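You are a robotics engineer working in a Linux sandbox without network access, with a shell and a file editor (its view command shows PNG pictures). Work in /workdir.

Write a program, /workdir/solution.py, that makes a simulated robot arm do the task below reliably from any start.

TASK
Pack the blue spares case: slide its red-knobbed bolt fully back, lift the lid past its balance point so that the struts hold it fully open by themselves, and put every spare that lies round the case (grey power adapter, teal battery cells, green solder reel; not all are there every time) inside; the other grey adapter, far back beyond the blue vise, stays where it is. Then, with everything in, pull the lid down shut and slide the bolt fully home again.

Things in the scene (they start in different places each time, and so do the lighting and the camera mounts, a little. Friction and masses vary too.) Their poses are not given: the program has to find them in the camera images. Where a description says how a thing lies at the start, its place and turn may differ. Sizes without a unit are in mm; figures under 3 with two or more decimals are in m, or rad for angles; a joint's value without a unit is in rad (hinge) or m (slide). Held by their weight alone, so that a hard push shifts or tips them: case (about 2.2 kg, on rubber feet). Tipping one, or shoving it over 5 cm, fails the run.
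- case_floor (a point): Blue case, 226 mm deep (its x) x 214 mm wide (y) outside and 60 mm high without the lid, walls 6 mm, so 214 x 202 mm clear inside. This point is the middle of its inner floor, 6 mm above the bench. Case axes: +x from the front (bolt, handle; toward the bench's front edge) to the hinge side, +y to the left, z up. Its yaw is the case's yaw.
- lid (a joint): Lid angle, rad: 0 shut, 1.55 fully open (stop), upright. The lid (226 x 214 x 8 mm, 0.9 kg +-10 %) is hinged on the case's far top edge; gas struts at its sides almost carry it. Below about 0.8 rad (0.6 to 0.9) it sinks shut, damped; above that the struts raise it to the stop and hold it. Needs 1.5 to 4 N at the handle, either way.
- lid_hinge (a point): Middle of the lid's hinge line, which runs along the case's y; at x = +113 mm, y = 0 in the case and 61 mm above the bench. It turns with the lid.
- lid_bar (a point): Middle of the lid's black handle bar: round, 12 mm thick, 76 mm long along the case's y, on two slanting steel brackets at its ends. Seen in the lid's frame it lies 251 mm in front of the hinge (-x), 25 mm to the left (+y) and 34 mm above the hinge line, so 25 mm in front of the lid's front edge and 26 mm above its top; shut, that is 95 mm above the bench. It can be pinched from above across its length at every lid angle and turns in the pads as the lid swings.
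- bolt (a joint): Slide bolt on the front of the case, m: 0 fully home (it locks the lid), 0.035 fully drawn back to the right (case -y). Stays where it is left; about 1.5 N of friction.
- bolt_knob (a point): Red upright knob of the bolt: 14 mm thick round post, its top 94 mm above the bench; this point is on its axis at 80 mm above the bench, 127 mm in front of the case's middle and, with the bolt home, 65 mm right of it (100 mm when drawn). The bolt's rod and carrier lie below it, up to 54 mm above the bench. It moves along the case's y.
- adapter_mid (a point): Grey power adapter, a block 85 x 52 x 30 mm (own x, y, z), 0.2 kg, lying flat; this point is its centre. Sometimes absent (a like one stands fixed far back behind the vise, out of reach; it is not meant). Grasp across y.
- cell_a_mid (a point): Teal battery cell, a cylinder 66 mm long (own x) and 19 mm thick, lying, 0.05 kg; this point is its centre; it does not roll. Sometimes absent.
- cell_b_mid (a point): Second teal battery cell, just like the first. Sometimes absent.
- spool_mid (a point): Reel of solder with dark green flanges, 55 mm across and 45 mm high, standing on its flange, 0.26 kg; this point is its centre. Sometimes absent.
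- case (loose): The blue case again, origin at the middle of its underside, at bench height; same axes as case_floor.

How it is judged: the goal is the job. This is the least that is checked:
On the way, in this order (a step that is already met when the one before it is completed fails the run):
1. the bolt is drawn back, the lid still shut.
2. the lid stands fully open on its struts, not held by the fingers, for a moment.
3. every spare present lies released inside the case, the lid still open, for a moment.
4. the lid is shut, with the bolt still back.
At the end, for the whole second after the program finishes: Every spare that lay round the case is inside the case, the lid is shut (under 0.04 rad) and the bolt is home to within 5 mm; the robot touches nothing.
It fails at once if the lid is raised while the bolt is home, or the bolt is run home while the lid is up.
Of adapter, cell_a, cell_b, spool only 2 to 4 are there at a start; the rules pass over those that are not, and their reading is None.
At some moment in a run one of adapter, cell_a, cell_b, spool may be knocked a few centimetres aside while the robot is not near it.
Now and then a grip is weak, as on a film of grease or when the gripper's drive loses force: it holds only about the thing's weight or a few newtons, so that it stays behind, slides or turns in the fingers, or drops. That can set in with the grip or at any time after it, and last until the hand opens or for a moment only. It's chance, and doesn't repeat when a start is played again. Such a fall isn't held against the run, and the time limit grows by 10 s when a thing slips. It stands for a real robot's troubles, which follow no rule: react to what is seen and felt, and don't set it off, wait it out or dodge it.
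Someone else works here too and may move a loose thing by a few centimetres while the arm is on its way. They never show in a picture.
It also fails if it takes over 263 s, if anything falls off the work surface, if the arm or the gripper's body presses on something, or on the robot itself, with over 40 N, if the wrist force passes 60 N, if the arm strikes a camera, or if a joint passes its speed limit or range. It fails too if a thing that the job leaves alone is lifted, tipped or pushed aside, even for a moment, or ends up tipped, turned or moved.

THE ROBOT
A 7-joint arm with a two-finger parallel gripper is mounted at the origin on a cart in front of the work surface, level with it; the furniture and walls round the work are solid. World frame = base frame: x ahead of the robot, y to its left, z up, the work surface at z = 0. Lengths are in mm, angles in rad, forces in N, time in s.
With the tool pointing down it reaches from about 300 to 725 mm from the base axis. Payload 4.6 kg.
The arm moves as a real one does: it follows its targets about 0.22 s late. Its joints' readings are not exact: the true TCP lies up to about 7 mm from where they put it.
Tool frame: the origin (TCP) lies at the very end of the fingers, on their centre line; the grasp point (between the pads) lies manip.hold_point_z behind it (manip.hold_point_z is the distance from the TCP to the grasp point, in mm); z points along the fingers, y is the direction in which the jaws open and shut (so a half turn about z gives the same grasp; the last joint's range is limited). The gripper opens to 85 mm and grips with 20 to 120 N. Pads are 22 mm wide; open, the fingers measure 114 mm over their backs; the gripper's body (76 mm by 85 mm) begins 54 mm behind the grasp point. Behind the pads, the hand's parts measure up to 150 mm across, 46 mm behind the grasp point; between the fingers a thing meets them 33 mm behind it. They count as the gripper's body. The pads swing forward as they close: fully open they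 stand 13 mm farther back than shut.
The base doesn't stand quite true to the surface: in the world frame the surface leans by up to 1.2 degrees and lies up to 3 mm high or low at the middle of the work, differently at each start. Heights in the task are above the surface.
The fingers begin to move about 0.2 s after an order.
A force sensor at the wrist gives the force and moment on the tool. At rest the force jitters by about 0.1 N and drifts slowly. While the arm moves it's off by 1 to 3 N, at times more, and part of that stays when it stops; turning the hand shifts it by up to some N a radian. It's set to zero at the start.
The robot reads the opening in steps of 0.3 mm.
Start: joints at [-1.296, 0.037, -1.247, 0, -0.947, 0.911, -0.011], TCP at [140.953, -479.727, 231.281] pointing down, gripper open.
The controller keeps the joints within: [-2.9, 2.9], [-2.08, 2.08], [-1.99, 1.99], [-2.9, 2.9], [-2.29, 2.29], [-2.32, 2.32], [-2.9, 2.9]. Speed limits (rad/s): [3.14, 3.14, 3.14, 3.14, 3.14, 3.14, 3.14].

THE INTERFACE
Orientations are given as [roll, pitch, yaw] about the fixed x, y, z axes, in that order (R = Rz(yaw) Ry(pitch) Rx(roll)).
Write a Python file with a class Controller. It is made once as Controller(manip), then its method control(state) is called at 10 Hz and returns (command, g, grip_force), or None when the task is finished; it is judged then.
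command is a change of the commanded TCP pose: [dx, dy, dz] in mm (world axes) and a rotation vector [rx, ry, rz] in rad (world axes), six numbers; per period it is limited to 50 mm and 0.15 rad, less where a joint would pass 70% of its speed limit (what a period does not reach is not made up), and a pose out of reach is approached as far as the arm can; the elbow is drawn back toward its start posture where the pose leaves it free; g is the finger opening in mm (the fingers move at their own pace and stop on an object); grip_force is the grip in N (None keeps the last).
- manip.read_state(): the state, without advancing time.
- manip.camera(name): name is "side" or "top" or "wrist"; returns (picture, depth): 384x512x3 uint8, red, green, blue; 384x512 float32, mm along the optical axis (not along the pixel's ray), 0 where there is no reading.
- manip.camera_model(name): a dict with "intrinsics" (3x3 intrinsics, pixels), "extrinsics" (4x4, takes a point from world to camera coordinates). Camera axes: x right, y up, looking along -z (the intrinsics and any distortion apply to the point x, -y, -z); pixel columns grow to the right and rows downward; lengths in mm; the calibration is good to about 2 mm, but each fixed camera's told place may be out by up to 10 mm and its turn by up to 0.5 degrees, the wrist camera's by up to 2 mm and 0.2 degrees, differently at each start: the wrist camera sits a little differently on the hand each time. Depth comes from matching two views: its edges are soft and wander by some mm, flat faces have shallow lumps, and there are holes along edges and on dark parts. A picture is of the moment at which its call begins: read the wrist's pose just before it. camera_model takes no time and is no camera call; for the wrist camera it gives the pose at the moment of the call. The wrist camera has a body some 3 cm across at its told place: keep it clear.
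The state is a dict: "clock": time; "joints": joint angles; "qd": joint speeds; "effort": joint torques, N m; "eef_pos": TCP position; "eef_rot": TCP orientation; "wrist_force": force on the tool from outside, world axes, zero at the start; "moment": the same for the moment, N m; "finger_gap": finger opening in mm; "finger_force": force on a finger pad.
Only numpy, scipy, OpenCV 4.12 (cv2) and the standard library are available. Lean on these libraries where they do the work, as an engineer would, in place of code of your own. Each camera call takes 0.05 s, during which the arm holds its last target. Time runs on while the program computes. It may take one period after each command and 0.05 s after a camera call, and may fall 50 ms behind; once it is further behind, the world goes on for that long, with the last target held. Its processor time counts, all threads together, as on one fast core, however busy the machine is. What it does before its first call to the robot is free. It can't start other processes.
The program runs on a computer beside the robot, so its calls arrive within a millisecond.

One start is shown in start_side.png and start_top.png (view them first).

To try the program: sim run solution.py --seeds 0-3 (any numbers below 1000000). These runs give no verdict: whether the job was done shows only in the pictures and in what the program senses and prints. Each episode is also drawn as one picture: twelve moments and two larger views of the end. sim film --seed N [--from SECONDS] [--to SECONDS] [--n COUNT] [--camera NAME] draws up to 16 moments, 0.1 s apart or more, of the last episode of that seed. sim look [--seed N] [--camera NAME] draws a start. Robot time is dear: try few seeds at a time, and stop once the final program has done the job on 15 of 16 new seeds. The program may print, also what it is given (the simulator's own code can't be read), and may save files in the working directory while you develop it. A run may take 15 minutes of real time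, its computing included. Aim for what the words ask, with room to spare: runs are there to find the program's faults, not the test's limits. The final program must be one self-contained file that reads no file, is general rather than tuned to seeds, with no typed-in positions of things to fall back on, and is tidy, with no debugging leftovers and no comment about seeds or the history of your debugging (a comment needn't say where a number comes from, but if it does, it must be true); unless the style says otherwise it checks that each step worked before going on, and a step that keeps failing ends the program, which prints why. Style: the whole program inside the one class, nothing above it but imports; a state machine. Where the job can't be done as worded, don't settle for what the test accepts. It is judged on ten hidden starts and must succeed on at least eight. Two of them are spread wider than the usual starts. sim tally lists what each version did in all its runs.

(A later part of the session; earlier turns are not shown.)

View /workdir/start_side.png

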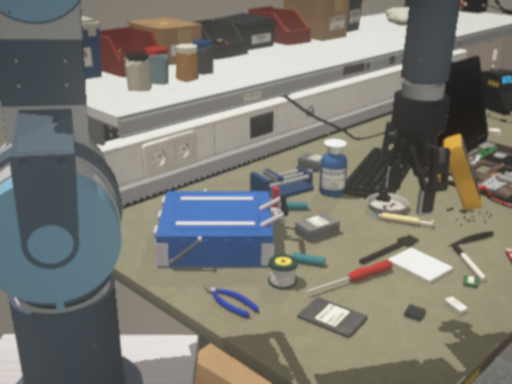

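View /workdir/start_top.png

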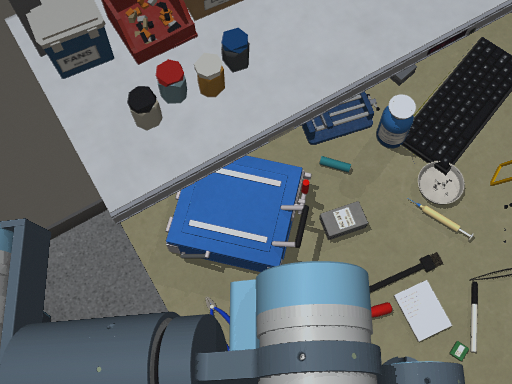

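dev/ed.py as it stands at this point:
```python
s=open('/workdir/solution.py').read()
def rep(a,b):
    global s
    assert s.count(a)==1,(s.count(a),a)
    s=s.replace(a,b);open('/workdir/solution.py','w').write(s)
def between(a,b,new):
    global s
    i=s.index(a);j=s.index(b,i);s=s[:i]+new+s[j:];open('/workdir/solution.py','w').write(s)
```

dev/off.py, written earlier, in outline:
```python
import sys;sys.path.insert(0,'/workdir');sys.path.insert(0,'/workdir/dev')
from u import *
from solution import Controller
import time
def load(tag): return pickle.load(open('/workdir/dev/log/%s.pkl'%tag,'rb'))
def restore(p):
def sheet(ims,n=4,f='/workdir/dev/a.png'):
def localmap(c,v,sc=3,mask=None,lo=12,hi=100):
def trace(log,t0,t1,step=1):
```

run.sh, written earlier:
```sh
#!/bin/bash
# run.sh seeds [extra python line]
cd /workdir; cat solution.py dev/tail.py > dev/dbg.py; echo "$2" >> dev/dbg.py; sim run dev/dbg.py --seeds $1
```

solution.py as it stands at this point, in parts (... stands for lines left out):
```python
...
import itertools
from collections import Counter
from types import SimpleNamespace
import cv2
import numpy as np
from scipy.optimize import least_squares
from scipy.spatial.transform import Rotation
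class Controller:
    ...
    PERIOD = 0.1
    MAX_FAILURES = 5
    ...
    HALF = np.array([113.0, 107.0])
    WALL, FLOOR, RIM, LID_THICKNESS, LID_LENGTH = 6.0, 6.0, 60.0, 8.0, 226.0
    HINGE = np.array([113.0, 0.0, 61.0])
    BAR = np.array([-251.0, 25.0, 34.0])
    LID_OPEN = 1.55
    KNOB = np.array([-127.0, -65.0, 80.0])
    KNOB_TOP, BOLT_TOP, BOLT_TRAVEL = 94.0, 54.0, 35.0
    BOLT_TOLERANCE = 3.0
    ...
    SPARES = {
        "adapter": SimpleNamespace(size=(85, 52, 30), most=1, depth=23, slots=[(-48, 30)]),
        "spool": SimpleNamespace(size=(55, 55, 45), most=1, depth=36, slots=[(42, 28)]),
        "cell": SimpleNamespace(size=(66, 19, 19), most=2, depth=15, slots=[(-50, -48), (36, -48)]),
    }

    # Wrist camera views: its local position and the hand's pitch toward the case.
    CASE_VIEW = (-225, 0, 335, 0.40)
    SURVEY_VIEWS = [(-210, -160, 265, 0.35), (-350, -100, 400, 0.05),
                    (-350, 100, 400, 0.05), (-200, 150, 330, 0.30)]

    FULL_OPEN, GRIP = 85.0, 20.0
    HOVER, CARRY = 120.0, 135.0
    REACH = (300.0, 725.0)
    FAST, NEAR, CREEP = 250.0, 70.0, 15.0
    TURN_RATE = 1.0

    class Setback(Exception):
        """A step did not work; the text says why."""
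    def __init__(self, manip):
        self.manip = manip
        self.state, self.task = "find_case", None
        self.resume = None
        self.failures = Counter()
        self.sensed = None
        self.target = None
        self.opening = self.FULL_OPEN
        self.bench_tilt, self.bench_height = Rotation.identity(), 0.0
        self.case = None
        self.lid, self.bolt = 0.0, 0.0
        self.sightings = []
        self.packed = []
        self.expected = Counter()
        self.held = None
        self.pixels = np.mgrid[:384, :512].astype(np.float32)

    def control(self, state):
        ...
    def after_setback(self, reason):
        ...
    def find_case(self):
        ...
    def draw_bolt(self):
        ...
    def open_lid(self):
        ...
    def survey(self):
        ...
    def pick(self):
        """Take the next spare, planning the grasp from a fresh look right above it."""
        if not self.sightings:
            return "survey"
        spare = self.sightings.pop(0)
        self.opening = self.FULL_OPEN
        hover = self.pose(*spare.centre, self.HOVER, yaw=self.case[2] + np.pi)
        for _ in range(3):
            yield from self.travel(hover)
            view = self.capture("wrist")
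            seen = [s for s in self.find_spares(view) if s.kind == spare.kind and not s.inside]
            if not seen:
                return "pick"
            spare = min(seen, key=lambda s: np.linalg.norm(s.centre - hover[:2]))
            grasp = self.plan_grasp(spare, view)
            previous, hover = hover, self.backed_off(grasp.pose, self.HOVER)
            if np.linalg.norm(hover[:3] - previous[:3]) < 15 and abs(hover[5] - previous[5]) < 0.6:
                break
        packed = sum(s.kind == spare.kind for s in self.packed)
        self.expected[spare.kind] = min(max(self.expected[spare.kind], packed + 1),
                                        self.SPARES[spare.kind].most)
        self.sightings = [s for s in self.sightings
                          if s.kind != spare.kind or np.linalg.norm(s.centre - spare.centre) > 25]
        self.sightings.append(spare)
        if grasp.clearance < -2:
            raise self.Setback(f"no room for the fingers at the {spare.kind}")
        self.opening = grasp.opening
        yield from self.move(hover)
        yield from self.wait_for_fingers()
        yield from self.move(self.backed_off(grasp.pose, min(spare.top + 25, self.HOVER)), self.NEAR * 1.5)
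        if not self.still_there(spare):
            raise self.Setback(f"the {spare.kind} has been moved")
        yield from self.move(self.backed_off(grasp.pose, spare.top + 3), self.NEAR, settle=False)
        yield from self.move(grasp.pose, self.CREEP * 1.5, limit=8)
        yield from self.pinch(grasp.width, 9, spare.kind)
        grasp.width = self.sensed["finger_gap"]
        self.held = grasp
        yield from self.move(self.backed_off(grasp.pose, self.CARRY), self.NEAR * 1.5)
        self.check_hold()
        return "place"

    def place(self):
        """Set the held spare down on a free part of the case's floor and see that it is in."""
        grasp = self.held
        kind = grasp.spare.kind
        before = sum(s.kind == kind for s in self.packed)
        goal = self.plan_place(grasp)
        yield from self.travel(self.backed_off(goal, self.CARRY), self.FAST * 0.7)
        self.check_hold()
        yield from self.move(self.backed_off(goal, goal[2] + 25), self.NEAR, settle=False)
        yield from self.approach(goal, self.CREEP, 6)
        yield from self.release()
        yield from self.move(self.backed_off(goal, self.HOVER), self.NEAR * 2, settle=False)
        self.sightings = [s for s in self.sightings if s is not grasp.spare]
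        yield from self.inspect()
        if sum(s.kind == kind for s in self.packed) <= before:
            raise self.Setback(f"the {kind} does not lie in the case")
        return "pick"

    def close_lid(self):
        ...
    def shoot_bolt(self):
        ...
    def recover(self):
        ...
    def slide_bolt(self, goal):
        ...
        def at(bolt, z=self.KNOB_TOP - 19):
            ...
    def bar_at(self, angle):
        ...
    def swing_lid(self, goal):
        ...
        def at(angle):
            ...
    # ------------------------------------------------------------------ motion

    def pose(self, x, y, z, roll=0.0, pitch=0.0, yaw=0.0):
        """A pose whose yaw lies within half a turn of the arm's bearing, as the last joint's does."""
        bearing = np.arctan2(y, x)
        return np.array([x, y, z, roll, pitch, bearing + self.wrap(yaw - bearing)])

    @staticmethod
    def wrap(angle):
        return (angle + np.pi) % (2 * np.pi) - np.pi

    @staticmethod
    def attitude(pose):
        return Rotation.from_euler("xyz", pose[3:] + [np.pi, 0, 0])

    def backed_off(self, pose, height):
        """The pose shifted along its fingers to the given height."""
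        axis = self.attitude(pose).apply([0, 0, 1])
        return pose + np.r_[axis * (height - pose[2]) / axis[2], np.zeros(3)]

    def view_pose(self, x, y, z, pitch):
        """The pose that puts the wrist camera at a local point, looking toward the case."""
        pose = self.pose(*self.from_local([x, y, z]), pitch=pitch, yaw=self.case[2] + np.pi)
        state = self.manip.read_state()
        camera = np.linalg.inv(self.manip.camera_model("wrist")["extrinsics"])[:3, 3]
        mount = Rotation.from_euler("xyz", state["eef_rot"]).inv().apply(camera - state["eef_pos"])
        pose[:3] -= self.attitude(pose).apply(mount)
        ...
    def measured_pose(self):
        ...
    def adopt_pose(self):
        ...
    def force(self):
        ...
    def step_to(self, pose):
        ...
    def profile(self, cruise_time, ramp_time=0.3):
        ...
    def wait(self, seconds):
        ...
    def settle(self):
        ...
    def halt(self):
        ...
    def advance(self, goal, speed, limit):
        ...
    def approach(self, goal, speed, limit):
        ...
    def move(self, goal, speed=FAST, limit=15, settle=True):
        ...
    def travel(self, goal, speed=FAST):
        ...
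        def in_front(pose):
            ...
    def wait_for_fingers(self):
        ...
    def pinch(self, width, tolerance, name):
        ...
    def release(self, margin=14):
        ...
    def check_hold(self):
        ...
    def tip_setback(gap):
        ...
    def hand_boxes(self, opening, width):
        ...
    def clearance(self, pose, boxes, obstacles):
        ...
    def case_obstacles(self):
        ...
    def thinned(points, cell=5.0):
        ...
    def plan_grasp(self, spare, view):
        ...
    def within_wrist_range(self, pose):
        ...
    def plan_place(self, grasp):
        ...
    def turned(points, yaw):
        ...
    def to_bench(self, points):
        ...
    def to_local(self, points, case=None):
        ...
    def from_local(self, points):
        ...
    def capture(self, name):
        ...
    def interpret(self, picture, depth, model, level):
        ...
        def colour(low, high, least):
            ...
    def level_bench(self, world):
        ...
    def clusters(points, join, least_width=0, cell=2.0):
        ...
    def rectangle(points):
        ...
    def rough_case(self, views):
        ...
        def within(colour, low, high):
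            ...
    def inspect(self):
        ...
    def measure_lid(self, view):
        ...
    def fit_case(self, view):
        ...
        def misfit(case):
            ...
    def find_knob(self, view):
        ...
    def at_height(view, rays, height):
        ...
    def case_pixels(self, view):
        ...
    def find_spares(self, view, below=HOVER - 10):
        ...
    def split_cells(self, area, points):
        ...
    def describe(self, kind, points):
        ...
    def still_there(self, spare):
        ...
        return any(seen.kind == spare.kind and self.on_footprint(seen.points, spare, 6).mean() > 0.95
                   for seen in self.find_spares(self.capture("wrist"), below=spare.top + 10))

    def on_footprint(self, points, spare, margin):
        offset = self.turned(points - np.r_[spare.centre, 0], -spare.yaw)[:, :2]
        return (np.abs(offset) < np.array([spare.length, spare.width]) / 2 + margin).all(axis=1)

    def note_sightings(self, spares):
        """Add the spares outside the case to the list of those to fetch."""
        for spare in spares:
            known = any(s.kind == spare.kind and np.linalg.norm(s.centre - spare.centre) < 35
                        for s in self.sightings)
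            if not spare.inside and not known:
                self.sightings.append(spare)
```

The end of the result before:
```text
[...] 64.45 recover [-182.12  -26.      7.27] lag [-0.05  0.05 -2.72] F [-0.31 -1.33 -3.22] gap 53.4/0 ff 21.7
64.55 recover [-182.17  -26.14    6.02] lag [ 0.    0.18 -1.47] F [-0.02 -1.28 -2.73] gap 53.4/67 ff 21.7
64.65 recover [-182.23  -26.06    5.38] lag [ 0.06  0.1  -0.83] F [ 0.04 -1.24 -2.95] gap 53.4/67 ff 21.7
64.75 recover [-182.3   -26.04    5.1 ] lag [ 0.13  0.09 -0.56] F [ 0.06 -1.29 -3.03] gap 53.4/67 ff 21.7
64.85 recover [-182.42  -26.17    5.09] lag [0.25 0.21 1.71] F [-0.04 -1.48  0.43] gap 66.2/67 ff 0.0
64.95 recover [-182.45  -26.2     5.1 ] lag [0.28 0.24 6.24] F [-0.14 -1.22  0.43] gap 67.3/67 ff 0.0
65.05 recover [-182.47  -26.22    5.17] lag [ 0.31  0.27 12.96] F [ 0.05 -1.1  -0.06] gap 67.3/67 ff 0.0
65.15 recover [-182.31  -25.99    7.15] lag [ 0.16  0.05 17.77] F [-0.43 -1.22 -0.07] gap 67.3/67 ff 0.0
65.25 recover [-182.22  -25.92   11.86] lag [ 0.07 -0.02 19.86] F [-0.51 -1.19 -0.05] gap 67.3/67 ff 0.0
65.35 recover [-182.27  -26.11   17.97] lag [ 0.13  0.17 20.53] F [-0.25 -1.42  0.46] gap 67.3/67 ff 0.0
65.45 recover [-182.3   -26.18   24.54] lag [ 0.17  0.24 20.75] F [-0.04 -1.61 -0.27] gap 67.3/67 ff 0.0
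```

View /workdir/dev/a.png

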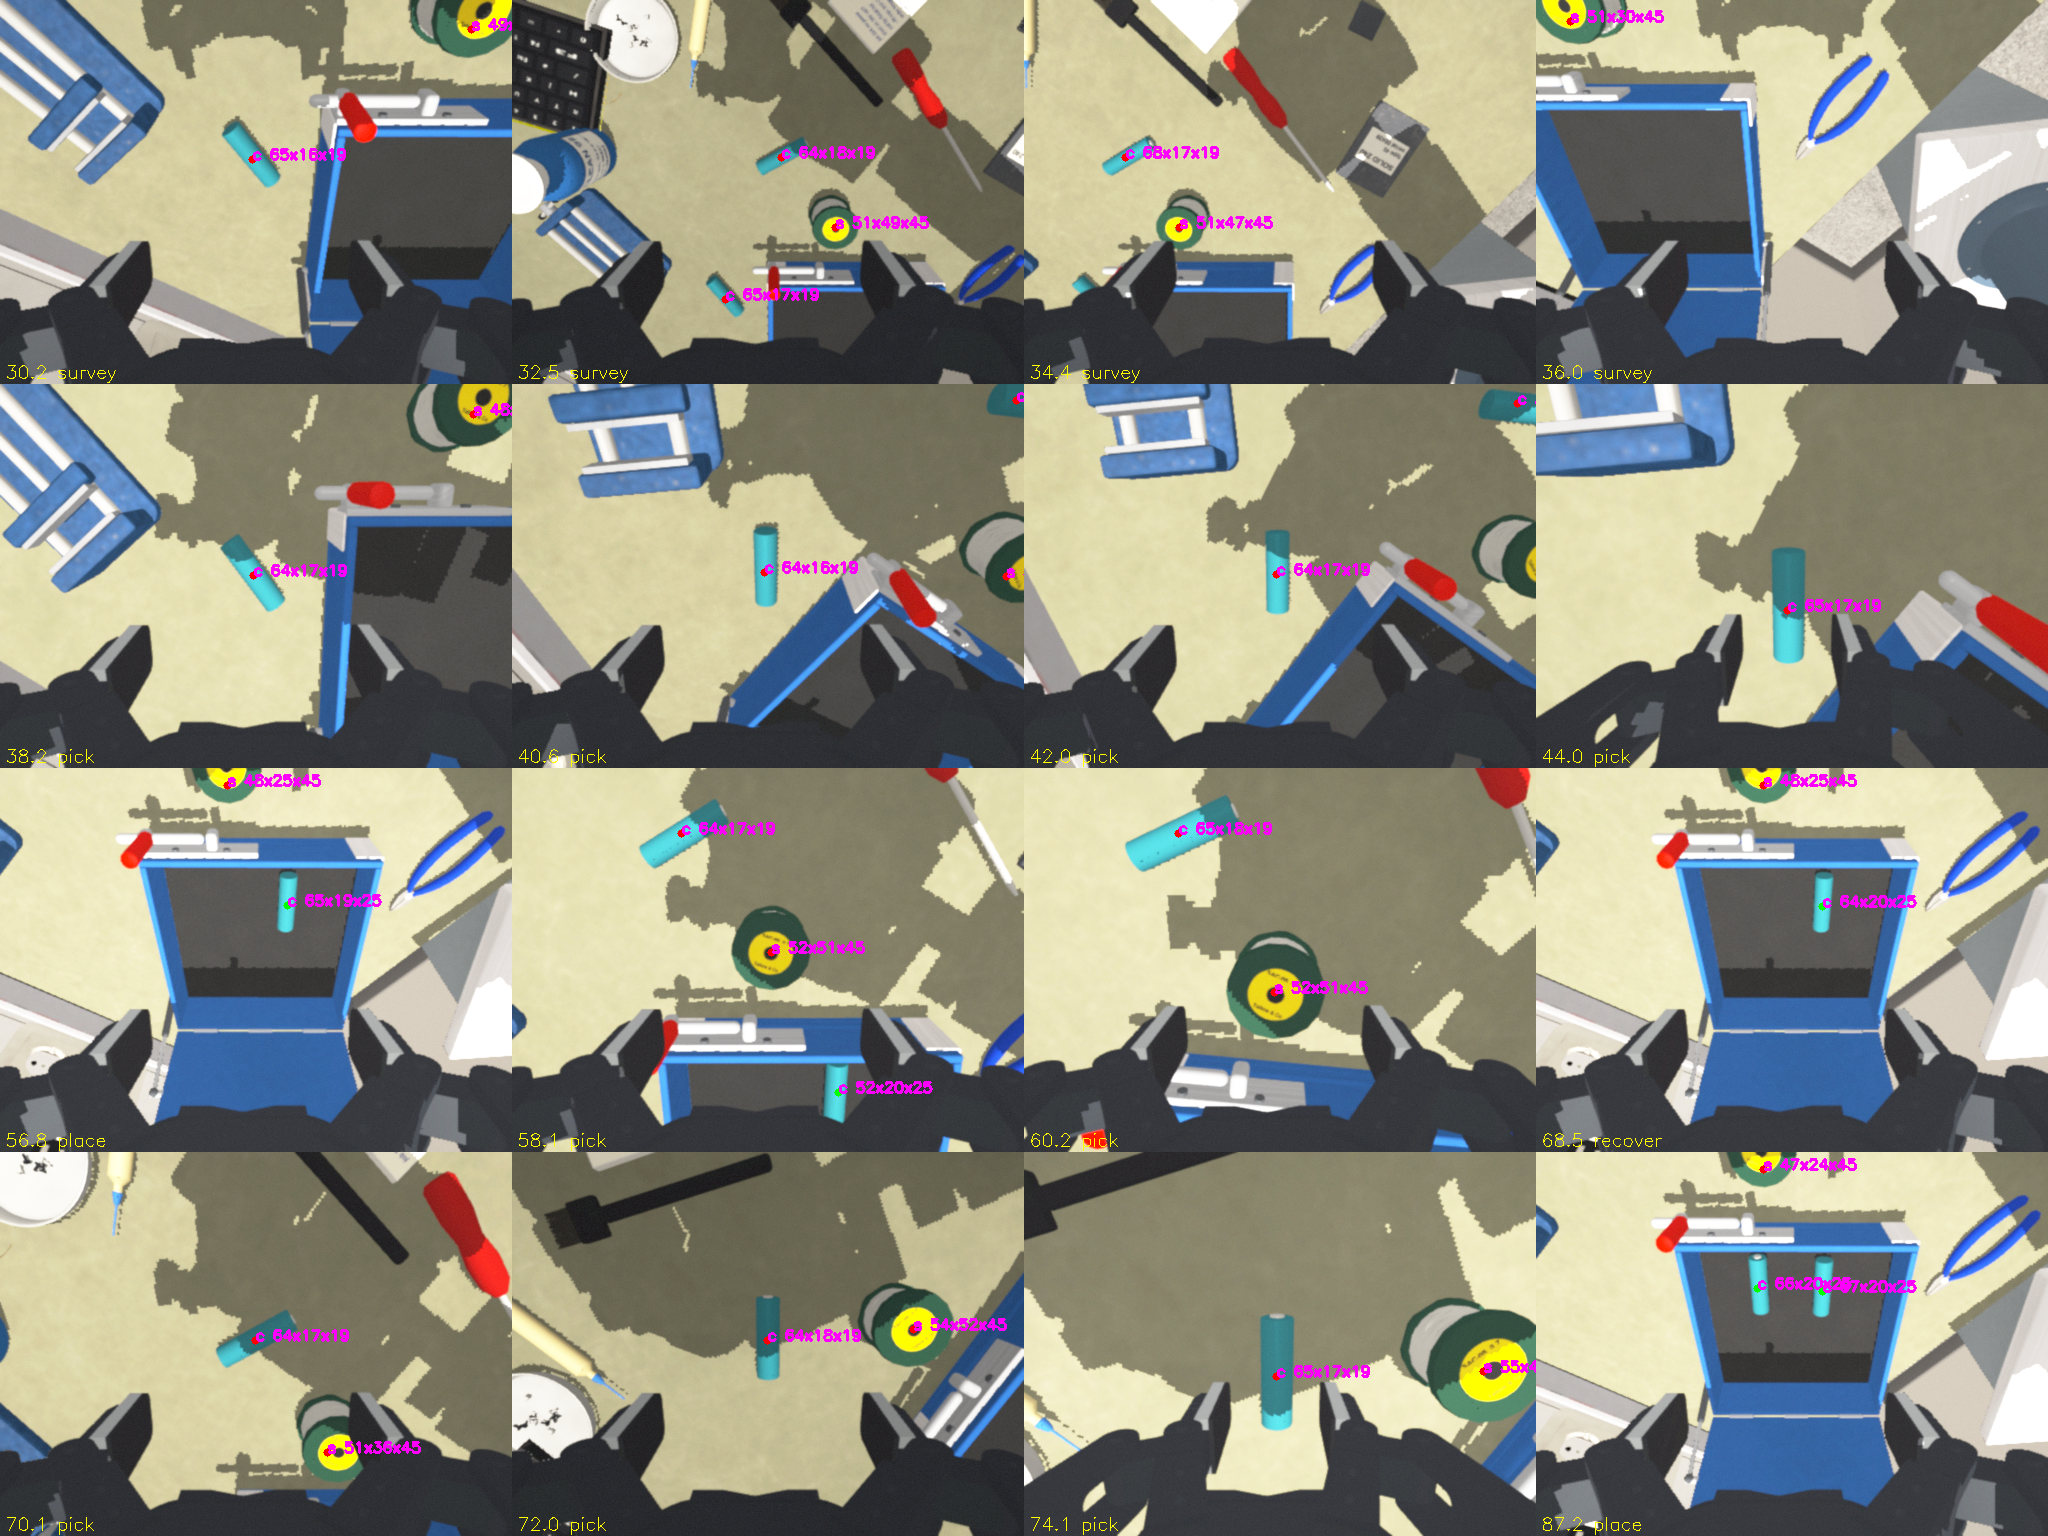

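```bash
cd /workdir; python3 - <<'E'
import sys;sys.path.insert(0,'dev')
from ed import *
rep('''        yield from self.move(self.backed_off(grasp.pose, self.CARRY), self.NEAR * 1.5)
''','''        # Closing presses the spare on the bench, so the force changes a lot as it lifts off.
        yield from self.move(self.backed_off(grasp.pose, grasp.pose[2] + 8), self.CREEP * 2, 40, settle=False)
        yield from self.wait(0.1)
        yield from self.move(self.backed_off(grasp.pose, self.CARRY), self.NEAR * 1.7, settle=False)
''')
rep("120.0, 135.0","120.0, 130.0")
rep('''        hover = self.pose(*spare.centre, self.HOVER, yaw=self.case[2] + np.pi)
''','''        front = self.case[2] + np.pi
        turn = 0.0 if spare.kind == "spool" else self.wrap(2 * (spare.yaw - front)) / 2
        hover = self.pose(*spare.centre, self.HOVER, yaw=front + np.clip(turn, -1.0, 1.5))
''')
rep('''            if not seen:
                return "pick"
''','''            if not seen:
                self.refuted.append(spare)
                return "pick"
''')
rep("        self.packed = []\n","        self.refuted = []\n        self.packed = []\n")
between("    def note_sightings(self","                self.sightings.append(spare)\n",'''    @staticmethod
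    def matches(spare, others):
        """Those of the others that are this same spare, seen another time."""
        return [s for s in others if s.kind == spare.kind and np.linalg.norm(s.centre - spare.centre) < 30]

    def note_sightings(self, spares):
        """List the spares outside the case, except where two close looks have found nothing."""
        for spare in spares:
            if not (spare.inside or self.matches(spare, self.sightings)
                    or len(self.matches(spare, self.refuted)) >= 2):
''')
rep('''        self.sightings = [s for s in self.sightings
                          if s.kind != spare.kind or np.linalg.norm(s.centre - spare.centre) > 25]
        self.sightings.append(spare)
''','''        stale = [id(s) for s in self.matches(spare, self.sightings)]
        self.sightings = [s for s in self.sightings if id(s) not in stale] + [spare]
''')
rep('''does not lie in the case")
''','''does not lie in the case")
        del self.failures["pick"], self.failures["place"]
''')
E
dev/run.sh 0-1
```

```text
seed 0: ran (125.34 s, 0.09 s of it while the program computed)
  peaks (forces smoothed over 0.04 s; joint_speed as a share of its limit): {'wrist_N': 19.33, 'joint_speed': 0.32}; upsets: ['cell_a knocked at 52.1 s']
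  printed:
      2.5 find_case case [ 444.47 -150.48    1.45] lid 0.014 bolt 0.7 [] todo []
      12.3 draw_bolt case [ 444.33 -150.65    1.46] lid 0.014 bolt 33.7 [] todo []
      28.6 open_lid case [ 444.46 -151.61    1.45] lid 1.547 bolt 33.8 [] todo [('c', -66, -166), ('s', -169, -26)]
      42.3 grasp cell [ -62.84 -167.72    3.82] [ 0.    0.   -1.08] clr 8.3 open 41 w 19 shift 0
      52.8 place case [ 444.07 -151.92    1.45] lid 1.550 bolt 34.2 [('c', -49, 29)] todo [('s', -172, -30), ('c', -263, -90)]
      59.4 grasp spool [-182.59  -26.24    4.37] [ 0.   0.  -1.8] clr 23.1 open 77 w 55 shift 0
      71.0 place case [ 444.25 -151.86    1.45] lid 1.551 bolt 33.8 [('c', -48, 29), ('s', 35, 17)] todo [('c', -263, -89)]
      77.3 grasp cell [-262.44  -86.96    3.82] [ 0.    0.   -2.75] clr 62.6 open 41 w 19 shift 0
      88.2 place case [ 444.21 -151.86    1.45] lid 1.551 bolt 34.3 [('c', -51, -41), ('c', -47, 29), ('s', 35, 16)] todo []
      97.0 survey case [ 444.16 -151.95    1.45] lid 1.551 bolt 34.3 [('c', -48, 28), ('c', -51, -41), ('s', 36, 16)] todo []
      113.7 close_lid case [ 443.75 -152.64    1.46] lid 0.014 bolt 33.9 [('c', -47, 28), ('c', -51, -41), ('s', 36, 16)] todo []
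      123.9 shoot_bolt case [ 443.72 -152.63    1.46] lid 0.014 bolt -1.0 [('c', -47, 28), ('c', -51, -41), ('s', 36, 16)] todo []
    Packed cell, cell, spool; lid shut, bolt home.
      tag 15289
seed 1: ran (126.78 s, 0.13 s of it while the program computed)
  peaks (forces smoothed over 0.04 s; joint_speed as a share of its limit): {'wrist_N': 14.54, 'joint_speed': 0.37}; upsets: ['spool knocked at 58.1 s']
  printed:
      2.7 find_case case [ 499.34 -185.11    1.51] lid 0.013 bolt 0.6 [] todo []
      13.1 draw_bolt case [ 499.48 -185.17    1.51] lid 0.013 bolt 34.7 [] todo []
      29.6 open_lid case [ 499.73 -186.59    1.51] lid 1.547 bolt 34.6 [] todo []
      47.4 grasp spool [-182.57    7.27    4.37] [ 0.    0.   -1.59] clr 23.4 open 77 w 55 shift 0
      59.1 place case [ 499.64 -186.49    1.51] lid 1.549 bolt 34.7 [('s', 76, 48)] todo [('c', -265, -44)]
      65.2 grasp cell [-266.31  -41.49    3.82] [ 0.    0.   -2.63] clr 60.3 open 41 w 19 shift 0
    67.6 s, pick: the cell slipped out of the fingers
      71.9 recover case [ 499.62 -186.23    1.51] lid 1.544 bolt 34.7 [('s', 75, 47)] todo [('c', -267, -41)]
      78.2 grasp cell [-268.78  -42.83    3.82] [ 0.    0.   -2.63] clr 60.1 open 41 w 19 shift 0
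      89.3 place case [ 499.6  -186.47    1.51] lid 1.547 bolt 34.7 [('c', -50, -42), ('s', 77, 47)] todo []
      98.0 survey case [ 499.63 -186.38    1.51] lid 1.548 bolt 34.8 [('c', -51, -41), ('s', 75, 47)] todo []
      114.7 close_lid case [ 499.04 -186.87    1.51] lid 0.014 bolt 34.7 [('c', -51, -42), ('s', 76, 46)] todo []
      125.3 shoot_bolt case [ 498.95 -187.27    1.51] lid 0.013 bolt -0.1 [('c', -50, -42), ('s', 76, 46)] todo []
    Packed cell, spool; lid shut, bolt home.
      tag 4847
seed 0 drawn, picture: /workdir/pics/film_7_0.png
seed 1 drawn, picture: /workdir/pics/film_7_1.png
2 run
```

View /workdir/pics/film_7_1.png

```bash
cd /workdir; python3 - <<'E'
import sys;sys.path.insert(0,'dev')
from off import *
log,pics=load(4847)
trace(log,101,112,3);trace(log,118,123.5,2)
sheet([marked(p) for p in pics if 30<p[3]['t']][:24])
E
```

View /workdir/dev/a.png

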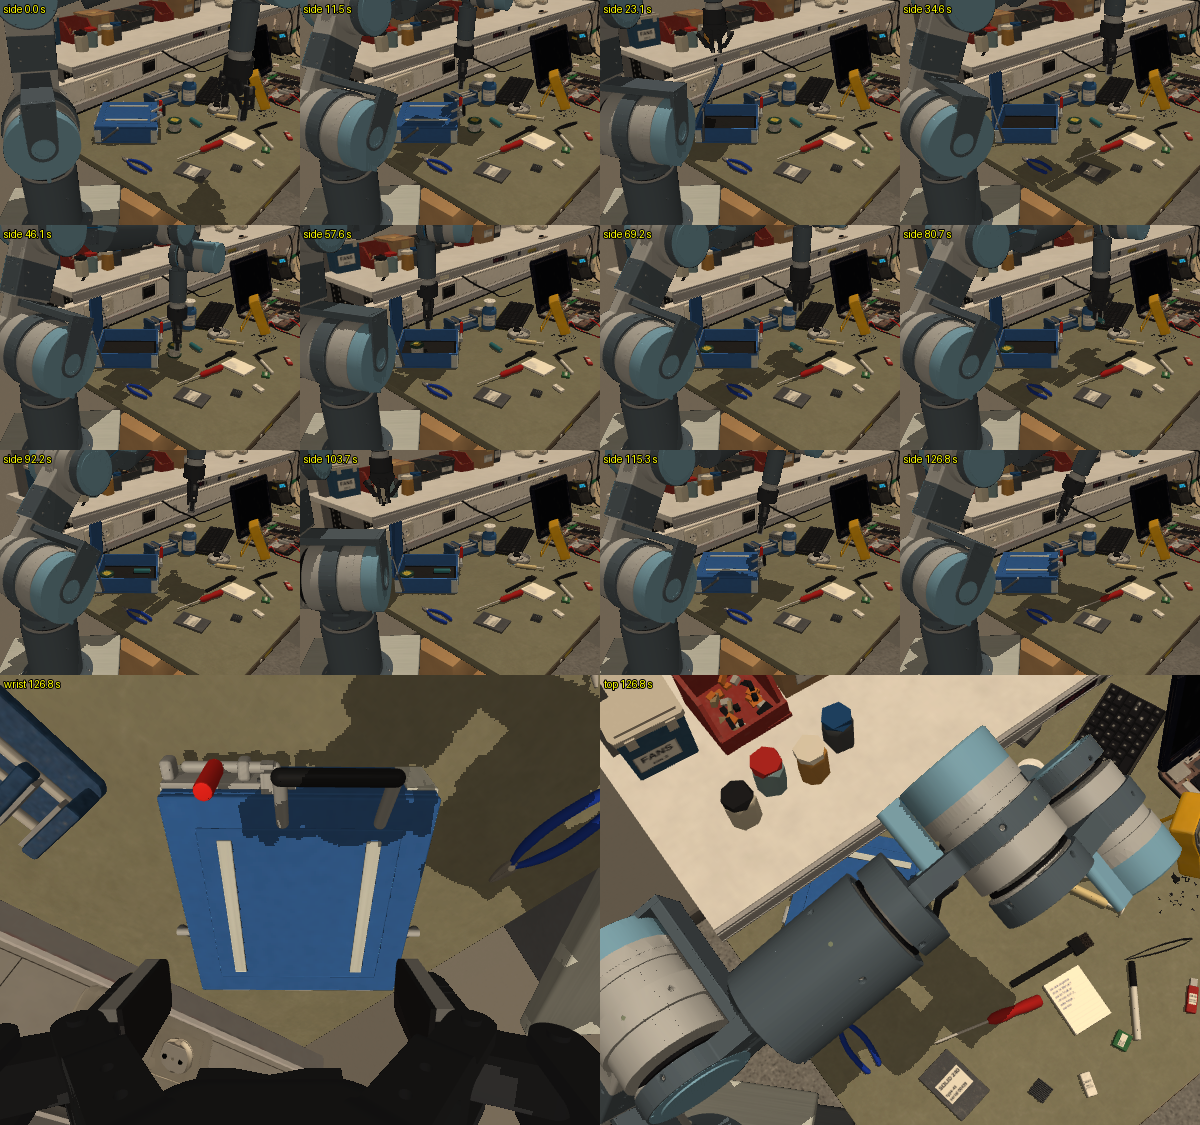

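```text
101.25 close_lid [140.43  24.92 343.89] lag [ 1.35  0.08 -0.23] F [ 3.48 -1.1   0.26] gap 48.1/48 ff 0.0
101.55 close_lid [141.32  24.92 343.35] lag [ 0.45  0.08 -7.88] F [ 3.09 -1.05  0.28] gap 48.1/48 ff 0.0
101.85 close_lid [141.55  24.95 335.71] lag [  0.22   0.05 -12.51] F [ 3.21 -0.94  0.94] gap 48.1/48 ff 0.0
102.15 close_lid [141.71  24.95 323.86] lag [  0.07   0.05 -12.94] F [ 3.46 -0.74  0.57] gap 48.1/48 ff 0.0
102.45 close_lid [141.84  24.93 311.65] lag [ -0.07   0.07 -11.63] F [ 3.55 -1.24  0.2 ] gap 48.1/48 ff 0.0
102.75 close_lid [141.72  24.98 301.39] lag [ 0.05  0.02 -2.73] F [ 3.71 -1.32  0.25] gap 48.1/48 ff 0.0
103.05 close_lid [141.6   24.94 299.1 ] lag [ 0.18  0.06 -0.45] F [ 3.51 -1.04  0.69] gap 48.1/0 ff 0.0
103.35 close_lid [141.58  24.95 298.93] lag [ 0.19  0.05 -0.27] F [ 3.24 -1.17  0.35] gap 19.8/0 ff 0.0
103.65 close_lid [141.91  24.94 298.97] lag [-0.75  0.06 -0.11] F [ 7.03 -0.87  5.27] gap 11.2/0 ff 20.8
103.95 close_lid [141.21  24.94 299.02] lag [-5.65  0.09  0.98] F [ 7.4 -0.5  6.6] gap 11.2/0 ff 21.0
104.25 close_lid [135.65  25.03 299.64] lag [-11.43  -0.04   1.01] F [ 7.03 -2.83 -4.06] gap 11.2/0 ff 20.0
104.55 close_lid [124.28  25.16 300.45] lag [-17.09  -0.49  -0.43] F [ 7.05 -3.8  -7.43] gap 11.2/0 ff 19.7
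104.85 close_lid [107.56  25.01 300.61] lag [-19.27  -0.28  -1.71] F [7.27 2.32 2.16] gap 11.2/0 ff 20.4
105.15 close_lid [ 88.81  25.07 299.2 ] lag [-19.33  -0.08  -2.55] F [6.37 2.16 7.48] gap 11.2/0 ff 20.9
105.45 close_lid [ 70.01  25.14 296.88] lag [-19.11   0.07  -3.9 ] F [6.01 3.16 6.69] gap 11.2/0 ff 20.6
105.75 close_lid [ 51.48  25.22 293.37] lag [-18.73   0.24  -5.74] F [ 6.09  3.37 -0.83] gap 11.2/0 ff 19.8
106.05 close_lid [ 33.24  25.36 288.23] lag [-18.14   0.44  -7.46] F [ 6.32  3.19 -0.92] gap 11.2/0 ff 19.7
106.35 close_lid [ 15.44  25.5  281.48] lag [-17.5    0.48  -8.68] F [ 5.49  2.01 -0.62] gap 11.2/0 ff 19.7
106.65 close_lid [ -1.74  25.67 273.39] lag [-16.86   0.35  -9.8 ] F [5.04 0.26 2.64] gap 11.2/0 ff 20.2
106.95 close_lid [-18.26  25.87 264.1 ] lag [-16.15   0.15 -10.94] F [ 5.18 -0.7   1.07] gap 10.9/0 ff 20.1
107.25 close_lid [-34.12  26.03 253.74] lag [-15.3    0.02 -12.1 ] F [ 5.51 -0.51  0.38] gap 10.9/0 ff 20.0
107.55 close_lid [-48.98  26.14 242.19] lag [-14.51  -0.09 -13.22] F [4.05 0.95 0.88] gap 10.9/0 ff 20.0
107.85 close_lid [-63.08  26.21 229.57] lag [-13.51   0.06 -14.26] F [3.98 3.55 1.38] gap 10.9/0 ff 20.0
108.15 close_lid [-76.18  26.33 215.94] lag [-12.48   0.3  -15.22] F [4.59 3.86 0.69] gap 10.9/0 ff 19.8
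108.45 close_lid [-88.27  26.52 201.44] lag [-11.23   0.4  -16.23] F [4.78 3.34 0.24] gap 10.9/0 ff 19.6
108.75 close_lid [-99.21  26.73 186.01] lag [ -9.98   0.4  -17.07] F [5.04 1.97 0.12] gap 10.9/0 ff 19.5
109.05 close_lid [-108.92   26.94  169.78] lag [ -8.74   0.26 -17.76] F [4.62 1.49 0.83] gap 10.9/0 ff 19.5
109.35 close_lid [-117.38   27.13  152.84] lag [ -7.42   0.19 -18.36] F [ 4.07  1.82 -0.33] gap 10.9/0 ff 19.6
109.65 close_lid [-124.48   27.3   135.29] lag [ -6.04   0.15 -18.85] F [ 6.3   1.39 -0.62] gap 10.9/0 ff 19.5
109.95 close_lid [-130.14   27.46  117.5 ] lag [ -3.9    0.2  -15.79] F [ 5.98  2.47 -0.43] gap 10.9/0 ff 19.6
110.25 close_lid [-133.69   27.61  102.77] lag [ -1.87   0.3  -10.4 ] F [ 8.23  1.61 -0.39] gap 10.9/0 ff 19.6
110.55 close_lid [-135.46   27.71   93.33] lag [-0.5   0.35 -4.74] F [ 8.02  0.64 -0.32] gap 10.9/0 ff 19.6
110.85 close_lid [-136.06   27.75   89.44] lag [ 0.1   0.31 -0.85] F [ 7.5  -0.1   0.15] gap 10.9/0 ff 19.7
111.15 close_lid [-136.14   27.78   88.94] lag [ 0.18  0.28 -0.35] F [ 6.86 -0.91 -0.35] gap 10.9/41 ff 19.6
111.45 close_lid [-136.49   27.6    88.97] lag [0.53 0.46 2.94] F [ 3.28 -0.95  0.43] gap 40.9/41 ff 0.0
111.75 close_lid [-136.15   28.36   92.65] lag [ 0.19 -0.3  25.89] F [ 3.74 -0.92 -0.17] gap 40.9/41 ff 0.0
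118.05 shoot_bolt [-127.38 -100.28   75.07] lag [ 0.17  0.01 -0.07] F [-0.32  0.66  0.4 ] gap 26.7/0 ff 0.0
118.25 shoot_bolt [-127.18  -99.46   74.91] lag [-0.04 -0.82  0.09] F [0.45 4.88 7.16] gap 12.8/0 ff 20.5
118.45 shoot_bolt [-127.17  -99.45   74.92] lag [-0.04  1.3   0.08] F [0.47 4.72 6.97] gap 12.8/0 ff 20.4
118.65 shoot_bolt [-127.24  -99.3    74.99] lag [0.03 5.39 0.01] F [1.7  0.77 4.09] gap 12.8/0 ff 20.2
118.85 shoot_bolt [-127.18  -96.44   75.06] lag [-0.03  6.77 -0.06] F [ 0.77 -1.1   2.02] gap 12.8/0 ff 20.1
119.05 shoot_bolt [-127.18  -92.15   75.1 ] lag [-0.03  6.73 -0.1 ] F [ 1.02 -1.05  0.9 ] gap 12.8/0 ff 20.0
119.25 shoot_bolt [-127.17  -87.88   75.14] lag [-0.04  6.7  -0.14] F [ 2.02 -1.14  0.28] gap 12.8/0 ff 20.0
119.45 shoot_bolt [-127.16  -83.64   75.17] lag [-0.05  6.71 -0.17] F [ 1.91 -1.12 -0.01] gap 12.8/0 ff 19.9
119.65 shoot_bolt [-127.17  -79.4    75.2 ] lag [-0.04  6.71 -0.2 ] F [ 2.2  -0.66  0.19] gap 12.8/0 ff 19.9
119.85 shoot_bolt [-127.19  -75.13   75.21] lag [-0.02  4.56 -0.21] F [ 3.29 -0.73  0.37] gap 12.8/0 ff 19.9
120.05 shoot_bolt [-127.21  -71.91   75.23] lag [ 0.    1.34 -0.23] F [ 4.02 -1.01  0.85] gap 12.8/0 ff 20.0
120.25 shoot_bolt [-127.22  -70.85   75.22] lag [ 0.01  0.44 -0.22] F [ 4.5  -0.96  0.75] gap 12.8/0 ff 20.0
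120.45 shoot_bolt [-127.22  -70.61   75.22] lag [ 0.01  0.99 -0.22] F [ 4.38 -0.97  0.87] gap 12.8/0 ff 20.0
120.65 shoot_bolt [-127.22  -70.1    75.22] lag [ 0.01  1.43 -0.22] F [ 4.31 -1.18  0.82] gap 12.8/0 ff 20.0
120.85 shoot_bolt [-127.21  -69.25   75.22] lag [-0.    1.52 -0.22] F [ 4.45 -1.03  0.87] gap 12.8/0 ff 20.0
121.05 shoot_bolt [-127.21  -68.33   75.23] lag [ 0.    1.55 -0.23] F [ 4.75 -1.13  0.88] gap 12.8/0 ff 20.0
121.25 shoot_bolt [-127.21  -67.38   75.23] lag [-0.    1.55 -0.23] F [ 4.52 -1.04  1.22] gap 12.8/0 ff 20.0
121.45 shoot_bolt [-127.21  -66.44   75.24] lag [-0.    1.55 -0.24] F [ 4.74 -1.12  1.05] gap 12.8/0 ff 20.0
121.65 shoot_bolt [-127.21  -65.49   75.24] lag [-0.    1.55 -0.24] F [ 4.7  -0.81  1.09] gap 12.8/0 ff 20.0
121.85 shoot_bolt [-127.21  -64.55   75.26] lag [-0.    1.57 -0.26] F [ 4.64 -0.67  1.03] gap 12.8/0 ff 20.0
122.05 shoot_bolt [-127.25  -64.03   75.3 ] lag [ 0.04  1.99 -0.3 ] F [ 6.07 -4.71 -0.68] gap 12.8/0 ff 19.9
122.25 shoot_bolt [-127.45  -63.5    75.34] lag [-0.07 -0.49  0.09] F [ 3.25 -6.18 -2.39] gap 12.8/0 ff 19.8
122.45 shoot_bolt [-127.58  -63.17   75.35] lag [ 0.06 -0.82  0.08] F [ 2.27 -5.7  -2.85] gap 12.8/0 ff 19.8
122.65 shoot_bolt [-127.7   -63.34   75.29] lag [ 0.19 -0.65  0.15] F [ 5.37 -1.49 -0.13] gap 12.8/27 ff 20.0
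122.85 shoot_bolt [-127.72  -63.37   75.28] lag [ 0.2  -0.61  0.15] F [ 5.95 -0.38  0.3 ] gap 12.8/27 ff 20.0
123.05 shoot_bolt [-128.54  -63.36   75.62] lag [ 1.04 -0.61  8.72] F [-0.49  0.6   0.26] gap 26.7/27 ff 0.0
123.25 shoot_bolt [-128.63  -63.58   79.41] lag [ 1.15 -0.35 22.76] F [-0.66  0.96 -0.09] gap 26.7/27 ff 0.0
123.45 shoot_bolt [-128.3   -63.81   93.18] lag [ 0.84 -0.1  23.85] F [-0.06  0.42 -0.4 ] gap 26.7/27 ff 0.0
```

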